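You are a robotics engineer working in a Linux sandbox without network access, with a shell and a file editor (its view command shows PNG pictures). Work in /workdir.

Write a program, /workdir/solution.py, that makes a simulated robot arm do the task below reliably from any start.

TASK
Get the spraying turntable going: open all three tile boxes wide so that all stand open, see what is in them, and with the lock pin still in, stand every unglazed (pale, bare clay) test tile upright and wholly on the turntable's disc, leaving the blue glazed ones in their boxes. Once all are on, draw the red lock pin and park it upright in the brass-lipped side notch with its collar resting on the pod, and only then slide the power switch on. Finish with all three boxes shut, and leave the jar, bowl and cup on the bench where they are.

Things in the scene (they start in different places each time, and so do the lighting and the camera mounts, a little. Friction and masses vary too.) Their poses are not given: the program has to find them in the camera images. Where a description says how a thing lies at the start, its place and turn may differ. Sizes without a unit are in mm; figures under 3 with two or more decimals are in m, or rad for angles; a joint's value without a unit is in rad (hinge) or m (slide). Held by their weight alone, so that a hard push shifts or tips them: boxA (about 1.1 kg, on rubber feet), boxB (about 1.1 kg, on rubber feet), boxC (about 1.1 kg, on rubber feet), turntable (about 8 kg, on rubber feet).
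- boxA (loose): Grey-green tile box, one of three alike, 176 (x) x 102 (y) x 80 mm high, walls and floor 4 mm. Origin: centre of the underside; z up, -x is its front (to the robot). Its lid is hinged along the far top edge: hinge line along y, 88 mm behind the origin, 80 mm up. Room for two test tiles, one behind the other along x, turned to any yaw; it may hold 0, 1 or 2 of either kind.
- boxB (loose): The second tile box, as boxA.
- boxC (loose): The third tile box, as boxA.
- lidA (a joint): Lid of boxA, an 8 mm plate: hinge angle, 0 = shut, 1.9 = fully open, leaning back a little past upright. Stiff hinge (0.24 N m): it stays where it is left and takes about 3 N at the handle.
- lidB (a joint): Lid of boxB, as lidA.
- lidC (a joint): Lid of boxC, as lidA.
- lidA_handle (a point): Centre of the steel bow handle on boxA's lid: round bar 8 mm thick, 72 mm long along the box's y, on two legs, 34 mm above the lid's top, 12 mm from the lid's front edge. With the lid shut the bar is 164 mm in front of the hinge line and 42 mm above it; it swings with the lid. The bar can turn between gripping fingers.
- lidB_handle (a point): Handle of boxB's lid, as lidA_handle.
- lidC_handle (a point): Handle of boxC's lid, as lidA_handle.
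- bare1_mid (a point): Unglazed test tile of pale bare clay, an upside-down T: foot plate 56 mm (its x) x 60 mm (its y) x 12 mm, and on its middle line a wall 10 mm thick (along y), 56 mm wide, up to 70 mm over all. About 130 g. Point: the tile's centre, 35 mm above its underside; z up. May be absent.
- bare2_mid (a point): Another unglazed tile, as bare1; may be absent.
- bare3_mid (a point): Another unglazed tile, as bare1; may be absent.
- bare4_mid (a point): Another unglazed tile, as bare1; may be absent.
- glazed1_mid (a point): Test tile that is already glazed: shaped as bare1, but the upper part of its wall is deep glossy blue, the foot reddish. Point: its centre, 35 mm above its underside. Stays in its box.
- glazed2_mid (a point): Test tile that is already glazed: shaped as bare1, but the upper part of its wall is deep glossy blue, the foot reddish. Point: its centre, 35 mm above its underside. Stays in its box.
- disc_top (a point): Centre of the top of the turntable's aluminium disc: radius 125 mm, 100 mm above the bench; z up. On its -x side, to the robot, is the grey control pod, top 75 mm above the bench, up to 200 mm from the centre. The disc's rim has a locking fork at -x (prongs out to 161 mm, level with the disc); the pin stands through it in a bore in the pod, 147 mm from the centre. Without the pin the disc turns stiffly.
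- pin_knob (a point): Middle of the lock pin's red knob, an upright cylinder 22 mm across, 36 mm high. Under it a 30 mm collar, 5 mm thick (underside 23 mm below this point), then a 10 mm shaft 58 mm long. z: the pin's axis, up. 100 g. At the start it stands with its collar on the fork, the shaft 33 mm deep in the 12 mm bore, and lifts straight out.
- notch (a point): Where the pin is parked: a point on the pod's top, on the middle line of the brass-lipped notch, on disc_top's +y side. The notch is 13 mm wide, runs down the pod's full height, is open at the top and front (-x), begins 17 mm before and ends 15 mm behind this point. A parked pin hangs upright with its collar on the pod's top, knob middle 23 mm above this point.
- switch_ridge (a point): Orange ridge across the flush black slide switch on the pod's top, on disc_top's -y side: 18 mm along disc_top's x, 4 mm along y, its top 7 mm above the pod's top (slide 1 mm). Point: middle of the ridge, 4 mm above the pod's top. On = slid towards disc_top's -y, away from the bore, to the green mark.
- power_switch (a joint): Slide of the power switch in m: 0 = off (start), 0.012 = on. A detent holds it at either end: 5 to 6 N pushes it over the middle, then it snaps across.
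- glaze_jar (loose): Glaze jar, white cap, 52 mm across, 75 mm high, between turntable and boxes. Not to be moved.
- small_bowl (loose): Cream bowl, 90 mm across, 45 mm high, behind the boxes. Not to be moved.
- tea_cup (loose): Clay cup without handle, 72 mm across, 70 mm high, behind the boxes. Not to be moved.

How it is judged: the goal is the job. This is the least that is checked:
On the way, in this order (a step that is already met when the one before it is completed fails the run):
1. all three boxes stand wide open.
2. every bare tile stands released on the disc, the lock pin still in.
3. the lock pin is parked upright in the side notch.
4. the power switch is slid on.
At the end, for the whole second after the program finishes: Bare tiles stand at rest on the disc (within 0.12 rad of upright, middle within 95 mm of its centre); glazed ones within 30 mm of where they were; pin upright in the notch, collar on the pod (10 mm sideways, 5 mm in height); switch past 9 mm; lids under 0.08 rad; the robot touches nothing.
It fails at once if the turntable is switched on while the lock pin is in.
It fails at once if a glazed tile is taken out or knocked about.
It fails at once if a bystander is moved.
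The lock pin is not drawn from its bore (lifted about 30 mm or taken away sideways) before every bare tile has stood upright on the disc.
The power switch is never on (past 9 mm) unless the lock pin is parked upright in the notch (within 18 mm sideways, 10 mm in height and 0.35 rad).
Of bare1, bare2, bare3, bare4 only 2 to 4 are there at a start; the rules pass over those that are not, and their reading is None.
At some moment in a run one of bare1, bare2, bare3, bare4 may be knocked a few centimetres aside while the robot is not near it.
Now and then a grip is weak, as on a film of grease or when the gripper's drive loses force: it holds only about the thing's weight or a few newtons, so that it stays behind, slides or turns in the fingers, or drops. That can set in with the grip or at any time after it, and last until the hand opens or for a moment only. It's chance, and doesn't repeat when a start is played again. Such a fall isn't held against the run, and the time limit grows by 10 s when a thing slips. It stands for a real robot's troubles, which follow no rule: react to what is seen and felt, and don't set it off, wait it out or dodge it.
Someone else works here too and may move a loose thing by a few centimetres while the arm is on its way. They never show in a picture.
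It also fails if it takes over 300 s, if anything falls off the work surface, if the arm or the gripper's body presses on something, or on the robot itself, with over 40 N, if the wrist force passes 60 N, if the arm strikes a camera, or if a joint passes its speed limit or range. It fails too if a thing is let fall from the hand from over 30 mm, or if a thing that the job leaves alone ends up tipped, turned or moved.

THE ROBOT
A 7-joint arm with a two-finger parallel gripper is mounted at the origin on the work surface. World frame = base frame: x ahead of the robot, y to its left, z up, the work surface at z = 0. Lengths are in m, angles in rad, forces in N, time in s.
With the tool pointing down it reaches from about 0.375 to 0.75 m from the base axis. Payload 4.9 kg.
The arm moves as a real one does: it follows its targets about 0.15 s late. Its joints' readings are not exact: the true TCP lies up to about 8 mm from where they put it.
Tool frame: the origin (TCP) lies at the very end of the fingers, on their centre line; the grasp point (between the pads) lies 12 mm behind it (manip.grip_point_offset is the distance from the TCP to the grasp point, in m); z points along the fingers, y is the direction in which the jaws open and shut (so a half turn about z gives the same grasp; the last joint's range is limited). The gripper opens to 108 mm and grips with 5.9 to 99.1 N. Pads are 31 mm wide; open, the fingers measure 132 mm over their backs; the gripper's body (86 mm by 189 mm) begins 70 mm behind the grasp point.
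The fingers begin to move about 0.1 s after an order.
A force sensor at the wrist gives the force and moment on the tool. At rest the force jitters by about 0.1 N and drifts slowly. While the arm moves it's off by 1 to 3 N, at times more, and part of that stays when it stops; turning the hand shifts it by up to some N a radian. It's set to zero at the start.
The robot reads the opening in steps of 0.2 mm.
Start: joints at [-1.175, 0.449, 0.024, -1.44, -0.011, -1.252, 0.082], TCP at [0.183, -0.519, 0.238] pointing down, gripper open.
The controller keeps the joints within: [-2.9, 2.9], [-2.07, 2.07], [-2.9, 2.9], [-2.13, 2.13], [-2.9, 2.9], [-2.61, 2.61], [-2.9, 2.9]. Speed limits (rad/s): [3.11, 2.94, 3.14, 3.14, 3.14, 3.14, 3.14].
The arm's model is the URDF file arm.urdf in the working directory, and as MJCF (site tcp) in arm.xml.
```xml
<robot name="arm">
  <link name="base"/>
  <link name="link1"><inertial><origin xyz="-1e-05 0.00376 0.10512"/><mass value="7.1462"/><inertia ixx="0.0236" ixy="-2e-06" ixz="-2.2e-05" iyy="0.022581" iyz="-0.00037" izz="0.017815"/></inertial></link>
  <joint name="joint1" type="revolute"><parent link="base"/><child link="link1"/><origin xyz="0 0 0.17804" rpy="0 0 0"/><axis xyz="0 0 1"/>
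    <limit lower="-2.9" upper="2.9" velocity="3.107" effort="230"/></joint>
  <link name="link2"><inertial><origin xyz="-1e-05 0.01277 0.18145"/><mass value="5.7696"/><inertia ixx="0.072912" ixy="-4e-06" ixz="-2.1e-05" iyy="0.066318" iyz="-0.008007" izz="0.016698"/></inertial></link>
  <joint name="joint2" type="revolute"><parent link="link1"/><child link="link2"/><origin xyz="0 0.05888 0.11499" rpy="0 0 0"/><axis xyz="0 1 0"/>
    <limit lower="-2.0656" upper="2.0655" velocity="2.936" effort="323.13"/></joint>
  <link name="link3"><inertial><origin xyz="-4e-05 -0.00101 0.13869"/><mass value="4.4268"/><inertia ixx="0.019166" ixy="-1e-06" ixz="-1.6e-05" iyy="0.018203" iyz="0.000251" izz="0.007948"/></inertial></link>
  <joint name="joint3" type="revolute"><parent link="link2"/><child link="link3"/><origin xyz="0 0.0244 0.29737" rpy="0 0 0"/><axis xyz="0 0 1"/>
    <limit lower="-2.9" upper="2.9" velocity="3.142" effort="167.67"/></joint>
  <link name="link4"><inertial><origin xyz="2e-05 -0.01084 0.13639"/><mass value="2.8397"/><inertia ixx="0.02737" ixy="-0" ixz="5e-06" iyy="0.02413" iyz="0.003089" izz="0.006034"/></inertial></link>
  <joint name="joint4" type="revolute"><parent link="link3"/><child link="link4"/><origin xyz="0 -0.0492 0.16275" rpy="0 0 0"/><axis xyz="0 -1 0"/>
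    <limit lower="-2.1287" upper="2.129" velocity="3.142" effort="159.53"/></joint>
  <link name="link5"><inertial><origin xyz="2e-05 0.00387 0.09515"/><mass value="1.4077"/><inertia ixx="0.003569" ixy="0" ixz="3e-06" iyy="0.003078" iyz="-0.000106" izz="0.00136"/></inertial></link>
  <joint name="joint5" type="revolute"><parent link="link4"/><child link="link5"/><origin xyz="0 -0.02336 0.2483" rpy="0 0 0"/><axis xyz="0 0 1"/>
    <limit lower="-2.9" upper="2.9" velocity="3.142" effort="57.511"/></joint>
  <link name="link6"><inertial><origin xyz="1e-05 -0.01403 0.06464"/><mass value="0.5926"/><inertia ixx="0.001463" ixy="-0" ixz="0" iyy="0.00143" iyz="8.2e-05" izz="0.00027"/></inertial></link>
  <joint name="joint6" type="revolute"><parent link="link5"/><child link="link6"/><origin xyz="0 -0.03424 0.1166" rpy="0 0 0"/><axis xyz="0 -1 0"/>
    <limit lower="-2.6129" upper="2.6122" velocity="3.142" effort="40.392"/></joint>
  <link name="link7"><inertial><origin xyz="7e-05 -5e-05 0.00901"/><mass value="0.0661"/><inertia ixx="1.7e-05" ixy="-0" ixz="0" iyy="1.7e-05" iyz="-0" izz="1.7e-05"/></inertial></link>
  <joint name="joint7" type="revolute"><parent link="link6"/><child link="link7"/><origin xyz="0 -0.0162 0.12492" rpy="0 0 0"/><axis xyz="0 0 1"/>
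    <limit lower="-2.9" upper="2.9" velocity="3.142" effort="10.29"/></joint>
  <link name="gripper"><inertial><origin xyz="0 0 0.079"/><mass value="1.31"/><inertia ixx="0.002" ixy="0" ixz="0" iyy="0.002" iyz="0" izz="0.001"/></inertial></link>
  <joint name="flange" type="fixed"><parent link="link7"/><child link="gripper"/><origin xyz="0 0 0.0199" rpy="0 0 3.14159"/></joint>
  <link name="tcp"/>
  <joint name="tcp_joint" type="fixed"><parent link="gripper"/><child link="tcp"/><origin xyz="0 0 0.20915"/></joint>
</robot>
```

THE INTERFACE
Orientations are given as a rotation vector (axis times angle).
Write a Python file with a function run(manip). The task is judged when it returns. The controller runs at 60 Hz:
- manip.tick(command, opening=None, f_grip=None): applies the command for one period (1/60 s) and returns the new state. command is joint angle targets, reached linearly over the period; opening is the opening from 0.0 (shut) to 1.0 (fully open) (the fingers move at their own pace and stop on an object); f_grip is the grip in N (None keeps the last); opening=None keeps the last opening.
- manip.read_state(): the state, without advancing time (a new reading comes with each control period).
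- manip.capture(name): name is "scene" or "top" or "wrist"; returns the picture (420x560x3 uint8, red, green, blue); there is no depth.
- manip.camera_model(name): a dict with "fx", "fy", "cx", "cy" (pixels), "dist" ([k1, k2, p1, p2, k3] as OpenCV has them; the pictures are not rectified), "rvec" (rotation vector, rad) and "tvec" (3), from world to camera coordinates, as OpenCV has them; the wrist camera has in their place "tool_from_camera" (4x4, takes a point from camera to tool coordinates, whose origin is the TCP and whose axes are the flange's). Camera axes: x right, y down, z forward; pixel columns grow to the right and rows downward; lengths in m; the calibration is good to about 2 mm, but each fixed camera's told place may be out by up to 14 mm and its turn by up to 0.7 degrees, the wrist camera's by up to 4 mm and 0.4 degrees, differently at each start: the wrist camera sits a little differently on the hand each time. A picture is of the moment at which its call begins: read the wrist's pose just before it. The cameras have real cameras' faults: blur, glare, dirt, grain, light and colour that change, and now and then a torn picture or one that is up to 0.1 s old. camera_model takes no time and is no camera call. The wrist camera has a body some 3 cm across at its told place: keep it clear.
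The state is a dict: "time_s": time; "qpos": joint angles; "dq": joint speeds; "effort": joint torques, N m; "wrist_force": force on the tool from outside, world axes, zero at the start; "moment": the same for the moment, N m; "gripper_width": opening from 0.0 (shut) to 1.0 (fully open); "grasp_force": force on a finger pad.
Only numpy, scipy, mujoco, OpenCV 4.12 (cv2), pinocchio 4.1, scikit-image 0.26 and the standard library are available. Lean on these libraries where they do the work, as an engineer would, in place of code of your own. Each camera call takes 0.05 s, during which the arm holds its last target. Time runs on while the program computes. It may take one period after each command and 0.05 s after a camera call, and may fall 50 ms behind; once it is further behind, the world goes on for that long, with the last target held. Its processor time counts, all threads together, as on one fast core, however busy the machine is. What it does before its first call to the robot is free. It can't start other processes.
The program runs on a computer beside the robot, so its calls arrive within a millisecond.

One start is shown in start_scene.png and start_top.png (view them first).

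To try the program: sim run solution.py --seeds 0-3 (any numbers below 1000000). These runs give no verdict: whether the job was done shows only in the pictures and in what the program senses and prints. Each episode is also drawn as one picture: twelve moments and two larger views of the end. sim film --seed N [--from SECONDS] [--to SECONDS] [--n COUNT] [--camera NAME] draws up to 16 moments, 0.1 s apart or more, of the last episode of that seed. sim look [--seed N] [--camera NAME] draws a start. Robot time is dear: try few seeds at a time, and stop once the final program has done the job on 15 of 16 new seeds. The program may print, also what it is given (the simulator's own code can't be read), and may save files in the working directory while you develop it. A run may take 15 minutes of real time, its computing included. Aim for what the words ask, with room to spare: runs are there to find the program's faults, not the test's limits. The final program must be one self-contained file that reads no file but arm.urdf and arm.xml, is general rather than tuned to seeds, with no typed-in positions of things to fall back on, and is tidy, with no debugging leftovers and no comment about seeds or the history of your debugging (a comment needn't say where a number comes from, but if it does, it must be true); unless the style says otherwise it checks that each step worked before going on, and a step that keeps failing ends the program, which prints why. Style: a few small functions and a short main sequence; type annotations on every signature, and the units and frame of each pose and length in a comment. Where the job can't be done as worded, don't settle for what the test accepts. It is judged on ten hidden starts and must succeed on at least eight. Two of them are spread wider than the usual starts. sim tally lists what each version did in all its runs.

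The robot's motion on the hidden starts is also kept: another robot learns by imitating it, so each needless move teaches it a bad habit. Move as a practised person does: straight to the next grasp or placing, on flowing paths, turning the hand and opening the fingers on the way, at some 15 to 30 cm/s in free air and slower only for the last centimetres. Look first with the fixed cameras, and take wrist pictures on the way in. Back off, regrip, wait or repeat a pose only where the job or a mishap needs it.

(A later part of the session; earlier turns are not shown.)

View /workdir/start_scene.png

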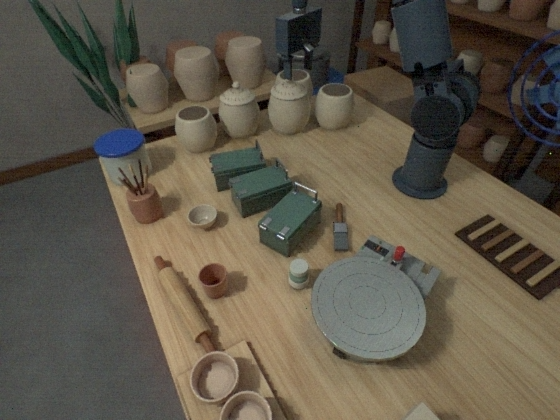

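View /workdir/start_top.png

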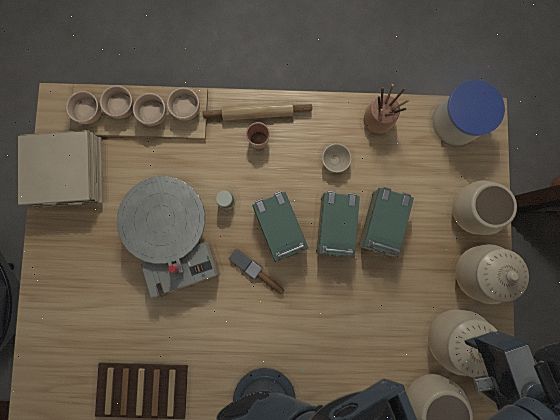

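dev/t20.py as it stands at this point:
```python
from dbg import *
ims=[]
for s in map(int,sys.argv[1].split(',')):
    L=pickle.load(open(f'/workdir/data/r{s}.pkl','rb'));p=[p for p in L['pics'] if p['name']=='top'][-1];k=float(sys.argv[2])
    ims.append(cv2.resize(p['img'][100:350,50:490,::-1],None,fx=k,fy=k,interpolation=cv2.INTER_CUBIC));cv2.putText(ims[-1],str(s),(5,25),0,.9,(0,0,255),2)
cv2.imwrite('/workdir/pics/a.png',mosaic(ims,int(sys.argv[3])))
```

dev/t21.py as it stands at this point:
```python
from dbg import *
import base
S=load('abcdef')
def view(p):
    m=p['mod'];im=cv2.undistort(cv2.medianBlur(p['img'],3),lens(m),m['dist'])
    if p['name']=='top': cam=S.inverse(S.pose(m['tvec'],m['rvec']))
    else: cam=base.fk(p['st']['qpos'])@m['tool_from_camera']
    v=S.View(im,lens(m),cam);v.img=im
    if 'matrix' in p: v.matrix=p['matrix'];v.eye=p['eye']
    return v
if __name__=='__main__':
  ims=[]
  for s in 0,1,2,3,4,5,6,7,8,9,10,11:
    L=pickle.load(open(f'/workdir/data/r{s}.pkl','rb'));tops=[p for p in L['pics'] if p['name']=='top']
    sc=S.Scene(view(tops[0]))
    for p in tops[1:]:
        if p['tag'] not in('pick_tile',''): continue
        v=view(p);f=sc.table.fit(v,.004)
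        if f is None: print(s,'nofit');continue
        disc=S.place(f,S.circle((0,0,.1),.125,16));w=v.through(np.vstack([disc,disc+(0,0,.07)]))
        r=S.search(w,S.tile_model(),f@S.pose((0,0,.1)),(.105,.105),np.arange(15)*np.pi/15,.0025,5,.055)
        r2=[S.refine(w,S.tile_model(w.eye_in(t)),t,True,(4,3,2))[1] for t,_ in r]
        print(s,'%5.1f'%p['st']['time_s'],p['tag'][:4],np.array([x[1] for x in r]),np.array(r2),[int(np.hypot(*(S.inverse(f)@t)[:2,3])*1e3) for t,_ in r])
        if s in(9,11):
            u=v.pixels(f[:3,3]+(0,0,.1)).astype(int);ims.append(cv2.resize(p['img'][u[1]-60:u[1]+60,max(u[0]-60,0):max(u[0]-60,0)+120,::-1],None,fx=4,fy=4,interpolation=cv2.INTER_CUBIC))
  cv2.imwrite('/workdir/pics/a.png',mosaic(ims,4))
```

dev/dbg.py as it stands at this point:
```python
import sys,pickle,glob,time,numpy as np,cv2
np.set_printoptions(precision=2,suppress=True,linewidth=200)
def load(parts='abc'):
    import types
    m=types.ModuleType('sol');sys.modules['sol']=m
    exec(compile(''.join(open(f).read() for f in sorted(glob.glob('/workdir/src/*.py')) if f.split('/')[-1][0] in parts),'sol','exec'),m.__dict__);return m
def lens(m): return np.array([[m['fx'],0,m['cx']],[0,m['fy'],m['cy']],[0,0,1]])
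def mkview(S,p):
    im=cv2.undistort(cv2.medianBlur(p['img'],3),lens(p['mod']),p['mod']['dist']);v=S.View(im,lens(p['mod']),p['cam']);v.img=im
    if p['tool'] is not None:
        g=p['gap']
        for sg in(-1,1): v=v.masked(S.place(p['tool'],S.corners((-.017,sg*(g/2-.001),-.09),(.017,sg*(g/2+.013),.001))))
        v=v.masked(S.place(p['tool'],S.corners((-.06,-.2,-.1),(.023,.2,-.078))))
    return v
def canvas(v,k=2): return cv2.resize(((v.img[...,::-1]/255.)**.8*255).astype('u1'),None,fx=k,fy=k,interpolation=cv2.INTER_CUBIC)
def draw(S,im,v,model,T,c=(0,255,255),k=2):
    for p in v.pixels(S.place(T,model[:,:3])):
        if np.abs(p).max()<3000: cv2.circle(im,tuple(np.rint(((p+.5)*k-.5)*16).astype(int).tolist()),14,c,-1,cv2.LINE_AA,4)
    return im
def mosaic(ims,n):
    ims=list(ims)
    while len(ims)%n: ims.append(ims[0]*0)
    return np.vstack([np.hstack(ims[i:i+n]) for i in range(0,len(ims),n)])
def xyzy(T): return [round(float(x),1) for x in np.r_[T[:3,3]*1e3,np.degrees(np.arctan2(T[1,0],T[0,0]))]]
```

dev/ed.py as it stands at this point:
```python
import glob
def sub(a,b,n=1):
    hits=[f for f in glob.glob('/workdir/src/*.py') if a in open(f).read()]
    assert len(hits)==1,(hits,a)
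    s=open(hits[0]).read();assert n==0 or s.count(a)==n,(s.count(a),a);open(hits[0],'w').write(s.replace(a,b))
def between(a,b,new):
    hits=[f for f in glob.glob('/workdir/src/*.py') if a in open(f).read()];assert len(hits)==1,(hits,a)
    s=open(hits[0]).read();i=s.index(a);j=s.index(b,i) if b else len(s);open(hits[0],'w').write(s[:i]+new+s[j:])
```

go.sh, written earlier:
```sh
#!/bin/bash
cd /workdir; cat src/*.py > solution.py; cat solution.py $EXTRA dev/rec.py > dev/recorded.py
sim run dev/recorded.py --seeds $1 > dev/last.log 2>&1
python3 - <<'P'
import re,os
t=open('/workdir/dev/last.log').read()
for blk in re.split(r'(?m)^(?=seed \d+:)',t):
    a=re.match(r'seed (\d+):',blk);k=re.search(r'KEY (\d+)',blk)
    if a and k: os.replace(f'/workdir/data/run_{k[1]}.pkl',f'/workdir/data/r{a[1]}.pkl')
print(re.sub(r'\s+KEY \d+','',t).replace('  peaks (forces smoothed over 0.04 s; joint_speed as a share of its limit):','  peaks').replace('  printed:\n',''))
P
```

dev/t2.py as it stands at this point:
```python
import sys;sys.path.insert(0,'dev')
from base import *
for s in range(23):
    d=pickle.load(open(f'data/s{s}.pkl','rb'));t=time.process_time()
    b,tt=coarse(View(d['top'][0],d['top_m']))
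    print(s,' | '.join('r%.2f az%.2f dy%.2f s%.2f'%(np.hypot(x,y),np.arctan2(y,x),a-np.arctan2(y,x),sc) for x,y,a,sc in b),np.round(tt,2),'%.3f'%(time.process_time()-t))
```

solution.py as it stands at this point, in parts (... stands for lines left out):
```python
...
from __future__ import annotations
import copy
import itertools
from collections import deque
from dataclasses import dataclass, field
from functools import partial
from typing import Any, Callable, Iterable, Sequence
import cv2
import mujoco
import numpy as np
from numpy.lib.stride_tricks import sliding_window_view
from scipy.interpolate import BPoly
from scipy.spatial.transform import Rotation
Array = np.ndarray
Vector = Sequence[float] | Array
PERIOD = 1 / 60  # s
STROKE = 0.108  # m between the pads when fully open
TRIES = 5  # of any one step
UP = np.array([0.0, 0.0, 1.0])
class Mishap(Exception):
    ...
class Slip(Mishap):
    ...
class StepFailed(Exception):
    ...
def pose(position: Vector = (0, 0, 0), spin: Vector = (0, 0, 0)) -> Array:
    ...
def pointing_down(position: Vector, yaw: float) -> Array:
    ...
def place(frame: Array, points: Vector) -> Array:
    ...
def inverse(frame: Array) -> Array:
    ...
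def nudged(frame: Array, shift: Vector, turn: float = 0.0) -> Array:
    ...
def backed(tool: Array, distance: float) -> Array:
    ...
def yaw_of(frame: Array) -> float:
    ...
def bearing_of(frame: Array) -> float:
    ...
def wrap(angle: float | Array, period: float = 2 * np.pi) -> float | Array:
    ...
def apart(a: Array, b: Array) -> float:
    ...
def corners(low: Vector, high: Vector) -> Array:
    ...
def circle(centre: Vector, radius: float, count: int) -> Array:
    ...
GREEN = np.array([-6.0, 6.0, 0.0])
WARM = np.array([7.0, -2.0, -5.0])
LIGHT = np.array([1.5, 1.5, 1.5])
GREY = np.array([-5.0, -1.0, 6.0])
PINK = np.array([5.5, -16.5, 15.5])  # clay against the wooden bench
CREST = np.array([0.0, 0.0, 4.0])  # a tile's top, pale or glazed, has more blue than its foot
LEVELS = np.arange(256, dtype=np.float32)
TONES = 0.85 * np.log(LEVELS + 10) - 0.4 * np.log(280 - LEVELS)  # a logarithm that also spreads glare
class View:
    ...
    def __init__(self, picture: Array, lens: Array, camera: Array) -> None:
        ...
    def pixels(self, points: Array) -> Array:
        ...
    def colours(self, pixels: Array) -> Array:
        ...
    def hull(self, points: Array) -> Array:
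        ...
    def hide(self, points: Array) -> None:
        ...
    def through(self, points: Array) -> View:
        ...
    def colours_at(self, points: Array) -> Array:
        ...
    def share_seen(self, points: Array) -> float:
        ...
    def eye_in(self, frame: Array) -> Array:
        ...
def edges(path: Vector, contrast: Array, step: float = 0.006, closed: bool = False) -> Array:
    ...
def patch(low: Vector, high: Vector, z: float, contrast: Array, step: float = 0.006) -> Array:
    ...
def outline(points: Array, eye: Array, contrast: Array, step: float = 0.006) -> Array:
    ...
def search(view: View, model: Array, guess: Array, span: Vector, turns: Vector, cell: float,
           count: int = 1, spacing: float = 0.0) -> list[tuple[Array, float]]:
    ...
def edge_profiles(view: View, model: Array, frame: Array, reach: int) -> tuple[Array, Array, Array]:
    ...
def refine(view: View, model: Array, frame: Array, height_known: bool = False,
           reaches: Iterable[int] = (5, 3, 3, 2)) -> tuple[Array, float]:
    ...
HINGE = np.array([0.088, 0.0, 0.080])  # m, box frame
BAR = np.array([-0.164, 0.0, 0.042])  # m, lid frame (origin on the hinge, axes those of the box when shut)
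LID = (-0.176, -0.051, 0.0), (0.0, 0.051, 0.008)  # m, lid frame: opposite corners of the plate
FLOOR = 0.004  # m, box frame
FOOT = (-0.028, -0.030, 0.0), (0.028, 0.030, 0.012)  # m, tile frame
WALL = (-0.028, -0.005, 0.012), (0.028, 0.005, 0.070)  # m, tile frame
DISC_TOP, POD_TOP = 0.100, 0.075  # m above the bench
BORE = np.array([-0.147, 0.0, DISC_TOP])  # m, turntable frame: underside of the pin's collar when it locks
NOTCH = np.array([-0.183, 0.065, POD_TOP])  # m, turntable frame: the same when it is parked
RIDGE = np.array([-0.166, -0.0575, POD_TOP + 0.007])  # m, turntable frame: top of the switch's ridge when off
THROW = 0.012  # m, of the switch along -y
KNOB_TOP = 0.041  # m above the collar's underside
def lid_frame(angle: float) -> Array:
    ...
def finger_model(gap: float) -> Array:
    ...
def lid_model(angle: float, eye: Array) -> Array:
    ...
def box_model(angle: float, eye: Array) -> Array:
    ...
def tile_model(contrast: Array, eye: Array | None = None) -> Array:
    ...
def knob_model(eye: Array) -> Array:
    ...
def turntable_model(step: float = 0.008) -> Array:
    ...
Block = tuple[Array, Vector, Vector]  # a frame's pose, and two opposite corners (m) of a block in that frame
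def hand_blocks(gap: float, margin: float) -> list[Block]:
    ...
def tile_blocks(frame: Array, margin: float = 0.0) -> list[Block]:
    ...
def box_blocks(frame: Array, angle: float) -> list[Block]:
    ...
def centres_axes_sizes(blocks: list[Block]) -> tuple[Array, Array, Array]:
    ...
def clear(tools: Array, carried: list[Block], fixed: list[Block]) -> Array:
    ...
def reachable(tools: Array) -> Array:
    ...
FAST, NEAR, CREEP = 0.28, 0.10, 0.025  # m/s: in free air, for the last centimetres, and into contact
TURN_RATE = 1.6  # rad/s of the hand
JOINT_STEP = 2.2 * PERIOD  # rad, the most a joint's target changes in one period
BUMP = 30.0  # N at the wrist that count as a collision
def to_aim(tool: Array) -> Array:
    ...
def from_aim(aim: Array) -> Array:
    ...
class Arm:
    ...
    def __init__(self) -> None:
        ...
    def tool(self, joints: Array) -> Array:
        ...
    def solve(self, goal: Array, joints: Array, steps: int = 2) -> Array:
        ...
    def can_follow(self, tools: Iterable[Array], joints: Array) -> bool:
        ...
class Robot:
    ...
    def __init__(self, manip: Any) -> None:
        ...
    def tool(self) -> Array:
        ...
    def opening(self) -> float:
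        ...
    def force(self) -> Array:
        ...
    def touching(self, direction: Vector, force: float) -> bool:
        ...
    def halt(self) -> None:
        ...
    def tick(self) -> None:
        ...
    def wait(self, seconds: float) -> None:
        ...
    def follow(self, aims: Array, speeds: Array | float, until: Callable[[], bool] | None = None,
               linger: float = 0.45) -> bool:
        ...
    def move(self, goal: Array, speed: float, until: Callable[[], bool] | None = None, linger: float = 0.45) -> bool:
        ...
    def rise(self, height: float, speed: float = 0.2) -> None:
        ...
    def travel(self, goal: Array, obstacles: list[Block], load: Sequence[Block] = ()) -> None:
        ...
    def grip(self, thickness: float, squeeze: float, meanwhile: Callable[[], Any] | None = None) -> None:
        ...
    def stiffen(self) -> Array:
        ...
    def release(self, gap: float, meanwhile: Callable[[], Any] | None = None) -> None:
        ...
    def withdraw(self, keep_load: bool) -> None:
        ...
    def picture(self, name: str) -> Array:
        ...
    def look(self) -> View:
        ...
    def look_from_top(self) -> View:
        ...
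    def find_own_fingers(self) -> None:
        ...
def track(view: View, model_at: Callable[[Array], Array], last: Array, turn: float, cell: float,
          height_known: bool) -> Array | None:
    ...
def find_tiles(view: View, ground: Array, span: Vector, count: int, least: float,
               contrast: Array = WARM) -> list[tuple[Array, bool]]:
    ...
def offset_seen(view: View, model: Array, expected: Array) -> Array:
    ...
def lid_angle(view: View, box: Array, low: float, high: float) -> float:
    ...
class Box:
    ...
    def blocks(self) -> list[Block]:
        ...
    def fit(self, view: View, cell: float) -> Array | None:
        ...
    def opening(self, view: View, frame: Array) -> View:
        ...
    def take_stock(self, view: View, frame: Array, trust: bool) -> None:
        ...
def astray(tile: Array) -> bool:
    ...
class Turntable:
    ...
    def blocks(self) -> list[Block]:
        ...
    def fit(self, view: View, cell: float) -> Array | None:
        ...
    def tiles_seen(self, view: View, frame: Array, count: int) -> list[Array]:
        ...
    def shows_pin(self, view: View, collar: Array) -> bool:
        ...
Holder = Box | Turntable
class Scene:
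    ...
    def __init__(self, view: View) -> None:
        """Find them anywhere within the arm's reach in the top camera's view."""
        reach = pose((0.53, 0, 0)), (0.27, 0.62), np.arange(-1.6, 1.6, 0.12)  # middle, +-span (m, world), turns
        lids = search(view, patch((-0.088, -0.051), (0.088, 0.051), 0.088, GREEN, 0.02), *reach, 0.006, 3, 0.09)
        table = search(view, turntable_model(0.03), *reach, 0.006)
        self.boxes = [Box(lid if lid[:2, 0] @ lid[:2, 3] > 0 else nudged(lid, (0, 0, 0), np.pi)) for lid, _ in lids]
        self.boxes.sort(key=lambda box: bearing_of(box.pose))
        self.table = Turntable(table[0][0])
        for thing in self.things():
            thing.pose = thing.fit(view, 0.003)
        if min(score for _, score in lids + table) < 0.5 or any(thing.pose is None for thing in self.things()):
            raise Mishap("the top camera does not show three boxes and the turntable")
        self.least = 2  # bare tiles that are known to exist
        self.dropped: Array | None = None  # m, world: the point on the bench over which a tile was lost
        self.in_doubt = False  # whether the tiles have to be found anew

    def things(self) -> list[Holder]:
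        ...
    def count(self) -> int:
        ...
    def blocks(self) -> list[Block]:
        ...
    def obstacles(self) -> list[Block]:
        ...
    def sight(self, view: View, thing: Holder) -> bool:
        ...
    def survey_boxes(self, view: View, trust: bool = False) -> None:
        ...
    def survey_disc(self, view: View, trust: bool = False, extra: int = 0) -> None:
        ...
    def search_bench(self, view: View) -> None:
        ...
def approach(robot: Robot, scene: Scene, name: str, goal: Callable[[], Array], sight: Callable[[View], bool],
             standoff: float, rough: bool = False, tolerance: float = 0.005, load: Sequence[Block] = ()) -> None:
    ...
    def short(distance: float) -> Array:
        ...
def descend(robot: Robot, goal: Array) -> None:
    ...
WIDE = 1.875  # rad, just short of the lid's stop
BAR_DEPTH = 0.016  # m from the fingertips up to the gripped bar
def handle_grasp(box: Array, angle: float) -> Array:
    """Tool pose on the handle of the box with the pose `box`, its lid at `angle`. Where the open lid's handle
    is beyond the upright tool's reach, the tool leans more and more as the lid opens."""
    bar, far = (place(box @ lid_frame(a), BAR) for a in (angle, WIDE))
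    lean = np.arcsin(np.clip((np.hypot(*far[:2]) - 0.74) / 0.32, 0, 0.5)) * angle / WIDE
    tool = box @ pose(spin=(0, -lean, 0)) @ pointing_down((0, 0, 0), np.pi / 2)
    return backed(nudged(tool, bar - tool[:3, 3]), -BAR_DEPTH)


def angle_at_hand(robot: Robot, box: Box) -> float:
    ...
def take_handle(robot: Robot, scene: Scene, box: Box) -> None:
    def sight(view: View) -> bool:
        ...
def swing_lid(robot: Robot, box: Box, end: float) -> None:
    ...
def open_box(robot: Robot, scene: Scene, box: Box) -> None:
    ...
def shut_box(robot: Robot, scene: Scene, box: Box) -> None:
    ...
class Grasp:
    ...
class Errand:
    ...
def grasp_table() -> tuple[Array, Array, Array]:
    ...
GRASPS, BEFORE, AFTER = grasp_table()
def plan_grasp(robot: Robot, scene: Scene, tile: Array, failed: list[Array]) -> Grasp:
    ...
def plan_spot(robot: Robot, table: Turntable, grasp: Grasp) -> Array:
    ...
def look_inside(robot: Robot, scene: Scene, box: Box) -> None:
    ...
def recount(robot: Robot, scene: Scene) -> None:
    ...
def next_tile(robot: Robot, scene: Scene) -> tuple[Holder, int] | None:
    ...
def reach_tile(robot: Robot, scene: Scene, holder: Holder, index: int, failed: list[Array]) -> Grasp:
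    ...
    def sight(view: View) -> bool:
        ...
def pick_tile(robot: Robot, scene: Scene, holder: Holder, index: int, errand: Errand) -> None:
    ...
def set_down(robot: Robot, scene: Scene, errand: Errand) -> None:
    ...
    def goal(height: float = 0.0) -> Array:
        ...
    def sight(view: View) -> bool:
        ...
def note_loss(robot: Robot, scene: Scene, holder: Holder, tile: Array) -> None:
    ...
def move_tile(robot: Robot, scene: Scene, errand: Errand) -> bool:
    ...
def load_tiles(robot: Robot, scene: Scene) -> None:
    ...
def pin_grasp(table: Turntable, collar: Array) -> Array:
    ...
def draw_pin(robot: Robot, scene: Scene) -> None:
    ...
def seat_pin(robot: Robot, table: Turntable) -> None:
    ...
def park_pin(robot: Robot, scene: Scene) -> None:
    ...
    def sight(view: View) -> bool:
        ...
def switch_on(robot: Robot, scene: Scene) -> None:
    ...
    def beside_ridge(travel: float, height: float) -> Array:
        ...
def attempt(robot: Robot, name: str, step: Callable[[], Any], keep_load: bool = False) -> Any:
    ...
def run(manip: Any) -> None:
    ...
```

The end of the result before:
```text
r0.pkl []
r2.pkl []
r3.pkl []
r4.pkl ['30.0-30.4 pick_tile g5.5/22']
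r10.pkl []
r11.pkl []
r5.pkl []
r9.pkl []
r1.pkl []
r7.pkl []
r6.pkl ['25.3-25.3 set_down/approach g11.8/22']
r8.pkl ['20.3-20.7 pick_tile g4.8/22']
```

```bash
cd /workdir/dev && cat > f1.py <<'E'
_FAULTS=[('lid open slip',lambda r,p,s,c:'swing' in s and 'open_box' in s and c.boxes[0].lid<1.5,.75),
 ('drop on bench',lambda r,p,s,c:'set_down' in s and len(c.table.tiles)==2 and np.hypot(*_loc(c,p)[:2])<.255,.12),
 ('pin stays',lambda r,p,s,c:'draw_pin' in s,.75),
 ('pin drop in notch',lambda r,p,s,c:'seat_pin' in s and p[2]<.11,.9),
 ('lid shut slip',lambda r,p,s,c:'shut_box' in s and .3<c.boxes[2].lid<.55,.7)]
_shift('shut_box',lambda c:c.boxes[0],(-.025,.02,0),-.1,lambda c,b:b is c.boxes[0])
_shift('park_pin',lambda c:c.table,(.025,-.02,0),.05,lambda c:True)
_sw=swing_lid;_k=[0]
def swing_lid(robot,box,end):
    if box is _SCN[0].boxes[1] and end>1 and not _k[0]:
        _k[0]=1;_sw(robot,box,.9);robot.wait(.4);box.lid=1.1;print('FAULT lid left half open');raise Mishap('test')
    _sw(robot,box,end)
E
cd .. && EXTRA="dev/fault_base.py dev/f1.py" dev/go.sh 8 2>&1 | cut -c1-260; cd dev; python3 t20.py 8 2.2 1
```

```text
seed 8: ran (95.8 s, 0.37 s of it while the program computed)
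  peaks {'wrist_N': 18.6, 'joint_speed': 0.51}; upsets: ['bare4 knocked at 19.0 s']
    3.3 FAULT lid open slip [ 432. -262.  108.]
    FAULT lid left half open
    10.5 s, opening a box: test
    42.4 FAULT drop on bench [508.  95. 245.]
    42.7 s, loading a tile: it slipped out of the fingers
    59.4 FAULT shifted belief in park_pin
    61.8 FAULT pin stays [362. 275. 113.]
    62.8 s, parking the pin: it slipped out of the fingers
    66.8 FAULT pin drop in notch [298. 313. 109.]
    76.5 FAULT lid shut slip [585. -17. 186.]
    78.0 s, shutting a box: the lid did not come to its stop
    87.2 FAULT shifted belief in shut_box
    Done: 4 tiles stand on the disc.
seed 8 drawn, picture: /workdir/pics/film_55_8.png
1 run
```

```bash
cd /workdir && python3 dev/show.py 8 ev 9 14 | cut -c1-150;python3 dev/show.py 8 ev 59 63 | cut -c1-150; python3 dev/show.py 8 tk 3.3 4.6 6; python3 dev/show.py 8 tk 76.4 78.2 4; python3 dev/show.py 8 ev 78 84;python3 dev/show.py 8 tk 66.7 68.2 4
```

View /workdir/pics/film_55_8.png

```text
 10.51 MISHAP in open_box/swing_lid: test
 10.51 MISHAP in open_box: test
 11.54 lid_angle -> 0.881 [20 ms]
 11.54    pic6 wrist fit n=116 (578.2 -192.4 -3.3 -30.3) score [0.6] agree 0.74
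 11.54    pic6 wrist fit n=116 (578.2 -192.4 -3.3 -30.3) score [0.6] agree 0.73
 12.12 lid_angle -> 0.876 [24 ms]
 12.12    pic7 wrist fit n=116 (578.2 -192.9 -4.4 -29.9) score [0.62] agree 0.76
 59.03    pic30 top fit n=171 (486.5 -333.7 1.4 -45.9) score [0.65] agree 0.76
 59.03 find_tiles ->  [4 ms]
 59.03    pic30 top fit n=171 (580.3 -205.2 -4.4 -31.5) score [0.69] agree 0.84
 59.03    pic30 top fit n=72 (544.1 -180.6 -0.4 -35.2) score [0.88, 0.86] agree 0.93
 59.03    pic30 top fit n=72 (615.9 -226.5 -0.4 -30.7) score [0.88, 0.86] agree 0.93
 59.03 find_tiles -> (-43.7 2.0 0.0 -3.6)G (41.4 0.4 -0.0 0.8)G [4 ms]
 59.03    pic30 top fit n=172 (618.7 -37.3 0.0 -14.7) score [0.69] agree 0.82
 59.03 find_tiles ->  [4 ms]
 60.00    pic31 wrist fit n=42 (491.2 347.5 0.2 31.4) score [0.39] agree 0.38
 60.00    pic31 wrist fit n=42 (509.3 327.2 0.2 31.4) score [0.39] agree 0.00
 60.00 offset_seen -> [inf inf] [0.02] [0 ms]
 60.00 offset_seen -> [inf inf] [0.01] [0 ms]
 60.45    pic32 wrist fit n=147 (488.5 348.9 2.0 30.2) score [0.55] agree 0.81
 60.45    pic32 wrist fit n=147 (488.3 348.5 1.1 30.2) score [0.55] agree 0.82
 60.45 offset_seen -> [1. 1.] [0.4] [0 ms]
 60.67    pic33 wrist fit n=147 (488.5 349.1 2.2 30.3) score [0.59] agree 0.82
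 60.67 offset_seen -> [3. 1.] [0.56] [4 ms]
 61.65    pic34 top fit n=147 (497.9 335.0 2.2 29.0) score [0.61] agree 0.88
 61.65    pic34 top fit n=72 (513.1 384.2 102.2 27.6) score [0.75, 0.72, 0.67, 0.63] agree 0.82
 61.65    pic34 top fit n=72 (483.6 289.7 102.2 26.3) score [0.75, 0.72, 0.67, 0.63] agree 0.81
 61.65    pic34 top fit n=72 (554.8 319.9 102.2 22.8) score [0.75, 0.72, 0.67, 0.63] agree 0.61
 61.65    pic34 top fit n=72 (448.5 352.2 102.2 116.9) score [0.75, 0.72, 0.67, 0.63] agree 0.70
 61.65 find_tiles -> (37.1 35.7 -0.0 -1.5)b (-34.5 -32.6 -0.0 -2.7)b (42.3 -40.8 0.0 -6.2)b (-34.9 39.0 -0.0 87.8)b [36 ms]
 62.78 MISHAP in park_pin/seat_pin: it slipped out of the fingers
 62.78 MISHAP in park_pin: it slipped out of the fingers
3.31 [ 431.5 -261.4  107.4] [ 431.6 -261.6  107.8] F [2.  0.  1.2] w7.6/13 g12.0 open_box/swing_lid
3.41 [ 431.7 -261.6  108.2] [ 431.6 -261.5  107.7] F [1.6 0.2 0.5] w8.3/13 g0.0 open_box/swing_lid
3.51 [ 432.4 -262.3  111.7] [ 431.4 -261.4  107.8] F [ 0.9  0.8 -0.2] w12.4/13 g0.0 open_box/swing_lid
3.61 [ 434.1 -264.   119.2] [ 431.6 -261.7  109.7] F [ 0.8  0.7 -0.5] w12.9/13 g0.0 open_box/swing_lid
3.71 [ 437.  -266.9  129.8] [ 433.1 -263.   115.5] F [ 1.3  0.2 -0.3] w12.9/13 g0.0 open_box/swing_lid
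3.81 [ 441.3 -271.3  142.9] [ 435.1 -264.7  125.1] F [-2.3  3.  -2.1] w12.9/13 g2.2 open_box/swing_lid
3.91 [ 447.3 -277.3  158. ] [ 438.1 -267.8  137.2] F [-3.4  5.7 -0.5] w13.2/13 g3.6 open_box/swing_lid
4.01 [ 455.3 -285.4  174.1] [ 443.6 -273.1  151.6] F [-5.3  5.6  0.5] w13.2/13 g3.5 open_box/swing_lid
4.11 [ 464.9 -295.2  189.6] [ 450.9 -280.3  167.5] F [-5.4  5.5  0.5] w13.2/0 g3.7 open_box/swing_lid
4.21 [ 475.9 -306.3  203.5] [ 459.7 -289.3  184.1] F [-7.3  8.1  4.6] w10.3/0 g4.8 open_box/swing_lid
4.31 [ 487.5 -318.   215.1] [ 470.5 -300.2  199.2] F [-4.8  6.8  5.7] w7.6/0 g12.0 open_box/swing_lid
4.41 [ 498.9 -329.4  224.2] [ 481.8 -311.6  211.9] F [-5.2  6.8  7.5] w7.6/0 g12.0 open_box/swing_lid
4.51 [ 510.  -340.6  231. ] [ 493.3 -323.2  222.2] F [-4.7  6.1  9.4] w7.6/0 g12.0 open_box/swing_lid
76.40 [585.9 -16.9 186.7] [609.1 -22.7 206. ] F [3.7 0.6 0.5] w7.6/0 g12.0 shut_box/swing_lid
76.47 [576.7 -14.6 176.2] [598.2 -20.  197.5] F [1.8 1.6 2.2] w7.6/0 g12.0 shut_box/swing_lid
76.53 [568.3 -12.5 165.1] [587.9 -17.4 188. ] F [0.9 0.5 2.4] w7.6/0 g12.0 shut_box/swing_lid
76.60 [560.8 -10.6 153.4] [578.4 -15.1 177.8] F [0.1 1.8 2.9] w7.6/13 g12.0 shut_box/swing_lid
76.67 [554.4  -9.  141.7] [569.7 -13.  166.7] F [1.2 0.9 0.9] w8.3/13 g0.2 shut_box
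76.73 [549.8  -7.9 131.5] [562.4 -11.5 155.7] F [ 1.3 -0.2  0.3] w11.7/13 g0.3 shut_box
76.80 [546.8  -7.1 124.1] [556.  -10.1 144.8] F [1.4 0.9 0.2] w12.7/13 g0.3 shut_box
76.87 [545.2  -6.7 119.6] [550.9  -9.  134.9] F [ 0.4  0.3 -0.3] w12.9/13 g0.3 shut_box
76.93 [544.4  -6.6 117.1] [547.5  -8.1 127.1] F [ 1.5  0.2 -0.2] w12.9/13 g0.3 shut_box
77.00 [543.9  -6.4 115.2] [545.7  -7.4 121.7] F [1.3 0.6 0.2] w12.9/13 g0.3 shut_box
77.07 [543.5  -6.3 113.4] [544.8  -6.8 118.3] F [ 1.8  0.7 -0.2] w12.9/13 g0.3 shut_box
77.13 [543.1  -6.2 111.8] [544.3  -6.4 116. ] F [1.6 0.7 0.3] w12.9/13 g0.3 shut_box
77.20 [542.8  -6.1 110.2] [543.9  -6.1 114.2] F [1.6 0.7 0.5] w12.9/13 g0.3 shut_box
77.27 [542.4  -6.  108.5] [543.5  -5.9 112.5] F [1.7 0.7 0.3] w12.9/0 g0.3 shut_box
77.33 [542.   -5.9 106.9] [543.1  -5.8 110.8] F [1.7 0.3 0. ] w12.9/0 g0.3 shut_box
77.40 [541.7  -5.8 105.2] [543.4  -5.8 109.1] F [ 6.8 -1.3 -1.6] w10.3/0 g2.5 shut_box
77.47 [541.6  -5.8 103.4] [543.1  -5.8 107.5] F [ 4.6 -0.1 -0.9] w6.8/0 g8.0 shut_box
77.53 [541.3  -5.7 101.6] [542.5  -5.6 105.6] F [ 4.4  0.  -0.1] w6.8/0 g8.0 shut_box
77.60 [541.1  -5.6 100. ] [541.8  -5.4 103.7] F [3.1 1.2 0.4] w6.8/0 g8.0 shut_box
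77.67 [540.8  -5.4  98.7] [541.2  -5.3 101.9] F [2.6 1.7 0.5] w6.8/0 g8.0 shut_box
77.73 [540.7  -5.3  97.9] [540.7  -5.2 100.2] F [1.7 2.1 0.2] w6.8/0 g8.0 shut_box
77.80 [540.6  -5.2  97.6] [540.3  -5.1  98.9] F [1.1 1.8 1. ] w6.8/0 g8.0 shut_box
77.87 [540.6  -5.1  97.6] [540.1  -5.   98. ] F [0.7 1.6 0.8] w6.8/0 g8.0 shut_box
77.93 [540.5  -5.   97.7] [540.   -5.   97.7] F [0.1 1.9 1.1] w6.8/0 g8.0 shut_box
78.00 [540.5  -4.9  97.7] [540.   -5.   97.6] F [-0.2  1.7  1.3] w6.8/20 g8.0 
78.07 [540.5  -4.9  97.7] [540.   -5.   97.5] F [-0.4  1.6  1.4] w6.8/20 g8.0 
78.13 [540.5  -4.9  97.7] [540.3  -5.1  97.5] F [1.9 0.4 0.1] w9.8/20 g0.0 
78.20 [540.5  -4.9  98. ] [540.4  -5.2  97.5] F [ 1.3  0.5 -0. ] w16.6/20 g0.0 
 78.87 lid_angle -> 0.033 [20 ms]
 78.87    pic41 wrist fit n=114 (612.3 -23.6 0.5 -13.4) score [0.57] agree 0.81
 78.87    pic41 wrist fit n=114 (612.3 -23.6 0.5 -13.4) score [0.57] agree 0.79
 79.12 lid_angle -> 0.033 [28 ms]
 79.12    pic42 wrist fit n=114 (612.3 -23.1 1.1 -13.4) score [0.85] agree 0.67
 83.23    pic43 wrist fit n=171 (577.8 -192.9 -4.4 -30.6) score [0.63] agree 0.82
 83.23 lid_angle -> 1.871 [12 ms]
66.70 [297.9 312.9 110.4] [298.1 312.9 124.3] F [ 0.8  1.2 -1.2] w21.7/0 g9.0 park_pin/seat_pin
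66.77 [297.9 312.9 104.2] [298.  312.8 117.6] F [ 1.3  0.2 -1.4] w21.7/0 g9.0 park_pin/seat_pin
66.83 [297.9 312.9  99.1] [297.9 312.7 111. ] F [ 1.8  0.4 -1.3] w21.7/0 g9.0 park_pin/seat_pin
66.90 [297.9 312.9  95.4] [297.8 312.6 104.9] F [ 1.4  0.3 -1.5] w21.7/27 g9.0 park_pin/seat_pin
66.97 [297.9 312.9  93. ] [297.8 312.5  99.9] F [ 0.7  0.1 -0.8] w22.2/27 g0.0 park_pin/seat_pin
67.03 [297.9 312.9  91.3] [297.8 312.6  96.2] F [ 1.   0.3 -0.5] w25.6/27 g0.0 park_pin/seat_pin
67.10 [297.9 312.9  89.6] [297.9 312.7  93.6] F [ 1.2  0.1 -0.5] w26.6/27 g0.0 park_pin/seat_pin
67.17 [297.9 312.9  88. ] [298.  312.8  91.8] F [ 1.6  0.1 -0.3] w26.8/27 g0.0 park_pin/seat_pin
67.23 [297.9 312.9  86.3] [298.1 313.   90.2] F [1.8 0.4 0.2] w27.1/27 g0.0 park_pin/seat_pin
67.30 [297.9 312.9  84.6] [298.1 313.   88.5] F [1.1 0.5 0. ] w27.1/27 g0.0 park_pin/seat_pin
67.37 [297.9 312.9  83. ] [298.  313.   86.8] F [1.4 0.  0.1] w27.1/27 g0.0 park_pin/seat_pin
67.43 [297.9 312.9  81.6] [298.  313.   85.1] F [ 1.4  0.1 -0.1] w27.1/27 g0.0 park_pin/seat_pin
67.50 [297.9 312.9  80.7] [297.9 312.9  83.4] F [ 1.4  0.6 -0.3] w27.1/27 g0.0 park_pin/seat_pin
67.57 [297.9 312.9  80.2] [297.9 312.9  82. ] F [0.5 0.2 5.4] w27.1/27 g2.6 park_pin/seat_pin
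67.63 [297.9 312.9  82. ] [298.  313.   81.4] F [-1.2  0.3 15.7] w27.1/27 g7.7 park_pin/seat_pin
67.70 [297.9 312.9  82. ] [298.  313.   81.5] F [-1.1 -0.  14. ] w27.1/27 g6.8 park_pin/seat_pin
67.77 [297.9 312.9  82.3] [298.  313.   81.6] F [-0.5  0.2 11.2] w27.1/34 g5.4 park_pin/seat_pin
67.83 [297.9 312.9  84.5] [297.9 312.9  81.7] F [0.1 0.7 9.1] w27.1/34 g4.5 park_pin/seat_pin
67.90 [297.9 312.9  90.2] [297.7 312.7  82.1] F [ 1.4  0.6 -0.7] w29.8/34 g0.0 park_pin/seat_pin
67.97 [297.9 312.9  99.7] [297.  311.9  84.1] F [ 1.7  0.  -0.9] w33.0/34 g0.0 switch_on/approach
68.03 [298.1 312.6 112.1] [296.9 311.7  89.6] F [ 1.   0.5 -1.4] w33.7/34 g0.0 switch_on/approach
68.10 [299.5 311.  125.9] [297.1 312.   98.7] F [ 1.1  0.7 -0.9] w33.9/34 g0.0 switch_on/approach
68.17 [303.  306.7 139.6] [297.6 312.  110.4] F [ 0.9  1.6 -1.5] w33.9/34 g0.0 switch_on/approach
```

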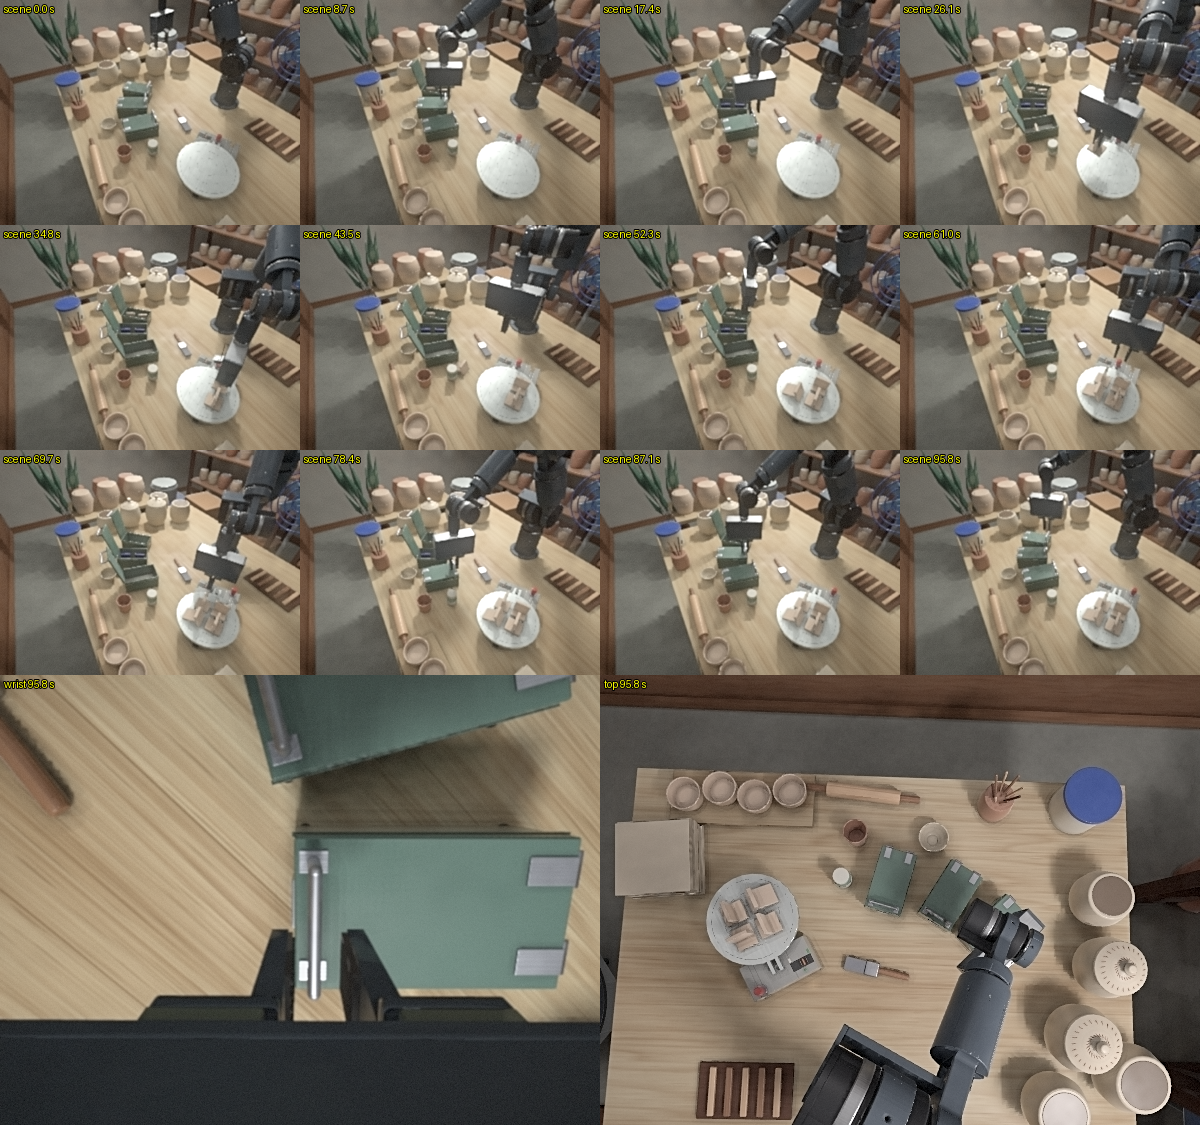

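```bash
cd /workdir && cat > dev/t27.py <<'E'
import os;os.chdir('/workdir')
from t21 import *
import types
S=load('abcdefg')
import t21;t21.S=S
R=[];Tb=[]
for s in range(23):
    try: d=pickle.load(open(f'data/s{s}.pkl','rb'))
    except Exception as e: print(e);continue
    if s==0: print(type(d), d.keys() if isinstance(d,dict) else len(d))
    break
E
cd dev; python3 t27.py; ls; sed -n 1,30p grab.py
```

```text
<class 'dict'> dict_keys(['state', 'scene', 'scene_m', 'top', 'top_m', 'wrist', 'wrist_m'])
base.py
dbg.py
ed.py
ex1.py
ex1_body.py
ex2_body.py
ex3.py
f1.py
fault_base.py
go.sh
grab.log
grab.py
last.log
rec.py
recorded.py
show.py
src_v9
t1.py
t10.py
t11.py
t12.py
t13.py
t14.py
t15.py
t16.py
t17.py
t2.py
t20.py
t21.py
t22.py
t23.py
t24.py
t25.py
t26.py
t27.py
t3.py
t4.py
t5.py
t6.py
t7.py
t8.py
t9.py
vis.py
weak.py
import numpy as np, pickle, time, os
def run(manip):
    d={'state':manip.read_state()}
    for c in ('scene','top','wrist'):
        d[c]=[manip.capture(c) for _ in range(2)]
        d[c+'_m']=manip.camera_model(c)
    n=len(os.listdir('/workdir/data'))
    k='%.4f'%d['top_m']['tvec'][1]+'_%.4f'%d['top_m']['tvec'][2]; pickle.dump(d,open('/workdir/data/start_%s.pkl'%k,'wb')); print(k)
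```

```bash
cd /workdir && cat > dev/t27.py <<'E'
import os;os.chdir('/workdir')
from dbg import *
S=load('abcdefg')
rows=[];scs=[]
for s in range(23):
    d=pickle.load(open(f'data/s{s}.pkl','rb'));m=d['top_m']
    v=S.View(cv2.undistort(cv2.medianBlur(d['top'][0],3),lens(m),m['dist']),lens(m),S.inverse(S.pose(m['tvec'],m['rvec'])))
    sc=S.Scene(v);rows.append([[np.hypot(*t.pose[:2,3]),S.bearing_of(t.pose),S.yaw_of(t.pose)-S.bearing_of(t.pose)] for t in sc.things()])
R=np.array(rows);np.save('data/layouts.npy',R);np.set_printoptions(precision=3)
print('min',R.min(0),'max',R.max(0),sep='\n')
E
cat > dev/t28.py <<'E'
import os;os.chdir('/workdir')
from dbg import *
import collections
S=load('abcdefg');R=np.load('data/layouts.npy');rng=np.random.default_rng(1);k=float(sys.argv[1])
class M:
    def read_state(s): return dict(qpos=np.array([-1.175,0.449,0.024,-1.44,-0.011,-1.252,0.082]),wrist_force=np.zeros(3),gripper_width=1,time_s=0)
    def camera_model(s,n): return pickle.load(open('data/s0.pkl','rb'))[n+'_m']
r=S.Robot(M());q0=r.joints.copy();bad=collections.defaultdict(list);N=0
def go(*tools):
    ok=r.arm.can_follow(tools,r.joints)
    for t in tools:
        a,b=S.to_aim(r.arm.tool(r.joints)),S.to_aim(t)
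        for x in np.linspace(a,b,12): r.joints=r.arm.solve(S.from_aim(x),r.joints,3)
    r.aim=S.to_aim(tools[-1]);return ok
for n in range(150):
    mid=(R.max(0)+R.min(0))/2;L=mid+k*(R[rng.integers(23)]-mid);L[:,0]+=rng.normal(0,.004,4)
    P=[S.pose((a*np.cos(b),a*np.sin(b),0),(0,0,b+c)) for a,b,c in L]
    sc=S.Scene.__new__(S.Scene);sc.boxes=[S.Box(p,S.WIDE) for p in P[:3]];sc.table=S.Turntable(P[3]);r.joints=q0.copy()
    for b,l in zip(sc.boxes,L):
        if not go(S.backed(S.handle_grasp(b.pose,0),.065),*[S.handle_grasp(b.pose,a) for a in np.linspace(0,S.WIDE,6)],S.backed(S.handle_grasp(b.pose,S.WIDE),.08)): bad['lid'].append(l.round(2))
        if not go(b.pose@S.pointing_down((-.06,0,.235),0)): bad['look'].append(l.round(2))
    slots=[(i,x) for i in range(3) for x in(-.042,.042)];slots=[slots[i] for i in rng.permutation(6)]
    for j,(i,x) in enumerate(slots): (sc.boxes[i].tiles if j<4 else sc.boxes[i].glazed).append(S.pose((x,rng.uniform(-.0035,.0035),.004),(0,0,rng.uniform(0,3.14))))
    for b,l in list(zip(sc.boxes,L))[::-1]:
        b.tiles.sort(key=lambda t:t[0,3])
        while b.tiles:
            t=b.pose@b.tiles[0];N+=1
            try:
                g=S.plan_grasp(r,sc,t,[]);go(S.backed(t@g.tool,.08),t@g.tool);b.tiles.pop(0)
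                if not go(S.nudged(t@g.tool,(0,0,.1))): bad['lift'].append(l.round(2))
                sp=S.plan_spot(r,sc.table,g);go(S.nudged(P[3]@sp@g.hold,(0,0,.1)),P[3]@sp@g.hold);sc.table.tiles.append(sp)
            except S.Mishap as e:
                bad[str(e)].append(np.r_[l,xyzy(S.inverse(b.pose)@t)[::3],L[3]].round(2))
                if b.tiles and np.allclose(b.pose@b.tiles[0],t): b.tiles.pop(0)
    T=sc.table
    if not go(S.pin_grasp(T,S.BORE+(0,0,.08)),S.pin_grasp(T,S.BORE),S.pin_grasp(T,S.NOTCH+(0,0,.09)),S.pin_grasp(T,S.NOTCH),S.pin_grasp(T,S.RIDGE-(0,0,.014))): bad['pin'].append(L[3].round(2))
    if not go(S.pose(spin=(0,0,L[3,1]-.15))@S.pointing_down((.39,0,.22),0)): bad['aside'].append(L[3])
print(N)
for a,b in bad.items(): print(a,len(b));print(np.array(b)[:12])
E
cd dev; python3 t27.py; python3 t28.py 1.0; python3 t28.py 1.6
```

```text
min
[[ 0.493 -0.819 -0.454]
 [ 0.515 -0.554 -0.441]
 [ 0.493 -0.238 -0.362]
 [ 0.595  0.397 -0.244]]
max
[[ 0.63  -0.425  0.416]
 [ 0.62  -0.162  0.39 ]
 [ 0.635  0.152  0.31 ]
 [ 0.667  0.695  0.249]]
600
600
lid 11
[[ 0.45  0.21  0.51]
 [ 0.46 -0.65 -0.49]
 [ 0.45 -0.65 -0.49]
 [ 0.46 -0.65 -0.49]
 [ 0.46 -0.65 -0.49]
 [ 0.45 -0.65 -0.49]
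 [ 0.45 -0.65 -0.49]
 [ 0.45  0.21  0.51]
 [ 0.45  0.21  0.51]
 [ 0.45 -0.65 -0.49]
 [ 0.45 -0.65 -0.49]]
pin 2
[[ 0.57  0.62 -0.16]
 [ 0.58  0.62 -0.16]]
```

```bash
cd /workdir/dev && python3 - <<'E'
from ed import *
between('    """Tool pose on the handle of the box','    tool = box @ pose(spin','''    """Tool pose on the handle of the box with the pose `box`, its lid at `angle`. The tool leans about the bar
    where an end of the swing is too near or too far for the upright tool."""
    bar, shut, wide = (place(box @ lid_frame(a), BAR) for a in (angle, 0, WIDE))
    beyond = min(np.hypot(*shut[:2]) - 0.405, 0), max(np.hypot(*wide[:2]) - 0.74, 0)  # m outside the reach
    lean = np.interp(angle, (0, WIDE), np.arcsin(np.clip(np.divide(beyond, 0.32), -0.3, 0.5)))
''')
sub('reach = pose((0.53, 0, 0)), (0.27, 0.62)','reach = pose((0.5, 0, 0)), (0.3, 0.64)')
s=open('t28.py').read()
s=s.replace("    for b,l in list(zip(sc.boxes,L))[::-1]:","""    for b in sc.boxes:
        for i,t in enumerate(b.tiles):
            d=rng.uniform(0,6.28);d=np.array([np.cos(d),np.sin(d),0])*.002;others=S.box_blocks(np.eye(4),1.875)+[x for o in b.tiles+b.glazed if o is not t for x in S.tile_blocks(o)]
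            for _ in range(25):
                for dd in d,d*(1,0,0),d*(0,1,0):
                    u=S.nudged(t,dd)
                    if S.clear(u[None],S.tile_blocks(np.eye(4)),others)[0]: t=u;break
            b.tiles[i]=t
    for b,l in list(zip(sc.boxes,L))[::-1]:""")
open('t29.py','w').write(s)
s=open('t27.py').read()
s=s.replace("    sc=S.Scene(v);","    g=S.pose((.5,0,0)),(.3,.64),np.arange(-1.6,1.6,.12);t=time.process_time();print(np.array([x for _,x in S.search(v,S.patch((-0.088,-0.051),(0.088,0.051),0.088,S.GREEN,0.02),*g,.006,4,.09)]),np.array([x for _,x in S.search(v,S.turntable_model(.03),*g,.006,2,.1)]),'%.2f'%(time.process_time()-t));sc=S.Scene(v);")
open('t27.py','w').write(s)
E
python3 t27.py | head -23; python3 t29.py 1.0; python3 t29.py 1.6
```

```text
[0.96 0.93 0.92 0.36] [0.84 0.47] 0.18
[0.99 0.99 0.97 0.39] [0.9  0.46] 0.20
[0.97 0.94 0.93 0.39] [0.94 0.47] 0.13
[0.96 0.95 0.75 0.41] [0.89 0.45] 0.15
[0.94 0.93 0.92 0.39] [0.96 0.46] 0.11
[0.95 0.95 0.92 0.43] [0.91 0.48] 0.09
[0.98 0.96 0.96 0.46] [0.86 0.49] 0.13
[1.   0.97 0.96 0.45] [0.94 0.44] 0.10
[0.97 0.96 0.92 0.4 ] [0.83 0.45] 0.11
[1.   0.97 0.94 0.48] [0.86 0.53] 0.09
[0.99 0.97 0.93 0.45] [0.96 0.45] 0.19
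[0.92 0.91 0.9  0.38] [0.83 0.47] 0.14
[0.97 0.95 0.93 0.37] [0.89 0.46] 0.12
[0.98 0.94 0.91 0.42] [0.75 0.46] 0.13
[0.96 0.95 0.9  0.37] [0.86 0.45] 0.14
[0.99 0.96 0.96 0.43] [0.91 0.44] 0.16
[0.97 0.97 0.97 0.39] [0.87 0.49] 0.11
[0.99 0.96 0.88 0.45] [0.96 0.45] 0.20
[0.99 0.99 0.98 0.59] [0.92 0.51] 0.14
[0.97 0.96 0.92 0.35] [0.97 0.43] 0.23
[0.98 0.95 0.89 0.37] [0.93 0.5 ] 0.14
[0.94 0.91 0.9  0.34] [0.83 0.45] 0.19
[0.99 0.94 0.83 0.39] [0.92 0.43] 0.16
600
there is no room to grasp the tile 10
[[ 0.54 -0.82 -0.25 50.2  95.3   0.63  0.66 -0.01]
 [ 0.57 -0.66 -0.23 51.5  85.1   0.63  0.48  0.22]
 [ 0.62 -0.24 -0.11 50.6  95.4   0.61  0.53  0.  ]
 [ 0.62 -0.61  0.02 52.5  89.2   0.63  0.48  0.02]
 [ 0.59 -0.36  0.   50.5  83.5   0.62  0.62 -0.12]
 [ 0.58  0.15 -0.29 50.   81.9   0.65  0.57 -0.24]
 [ 0.62 -0.55  0.09 51.6  94.7   0.66  0.41  0.07]
 [ 0.57 -0.55 -0.24 50.4  82.5   0.63  0.66 -0.01]
 [ 0.55 -0.22  0.16 49.9  81.4   0.62  0.62  0.09]
 [ 0.57 -0.16 -0.24 51.6  85.6   0.65  0.57 -0.24]]
600
there is no room to grasp the tile 11
[[ 0.53 -0.93 -0.4  50.2  95.3   0.64  0.73 -0.01]
 [ 0.57 -0.68 -0.36 51.5  85.1   0.64  0.44  0.35]
 [ 0.65 -0.35 -0.17 50.6  95.4   0.6   0.52  0.01]
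 [ 0.66 -0.61  0.05 52.5  89.2   0.63  0.44  0.04]
 [ 0.61 -0.35  0.02 50.5  83.5   0.61  0.67 -0.2 ]
 [ 0.49 -0.25  0.01 49.9  84.5   0.67  0.37  0.34]
 [ 0.59  0.27 -0.45 50.   81.9   0.66  0.59 -0.39]
 [ 0.66 -0.5   0.15 51.6  94.7   0.67  0.33  0.11]
 [ 0.57 -0.67 -0.37 50.4  82.5   0.64  0.73 -0.01]
 [ 0.55 -0.33  0.28 49.9  81.4   0.62  0.67  0.15]
 [ 0.57 -0.04 -0.37 51.6  85.6   0.66  0.59 -0.39]]
pin 2
[[ 0.57  0.47 -0.06]
 [ 0.57  0.47 -0.06]]
```

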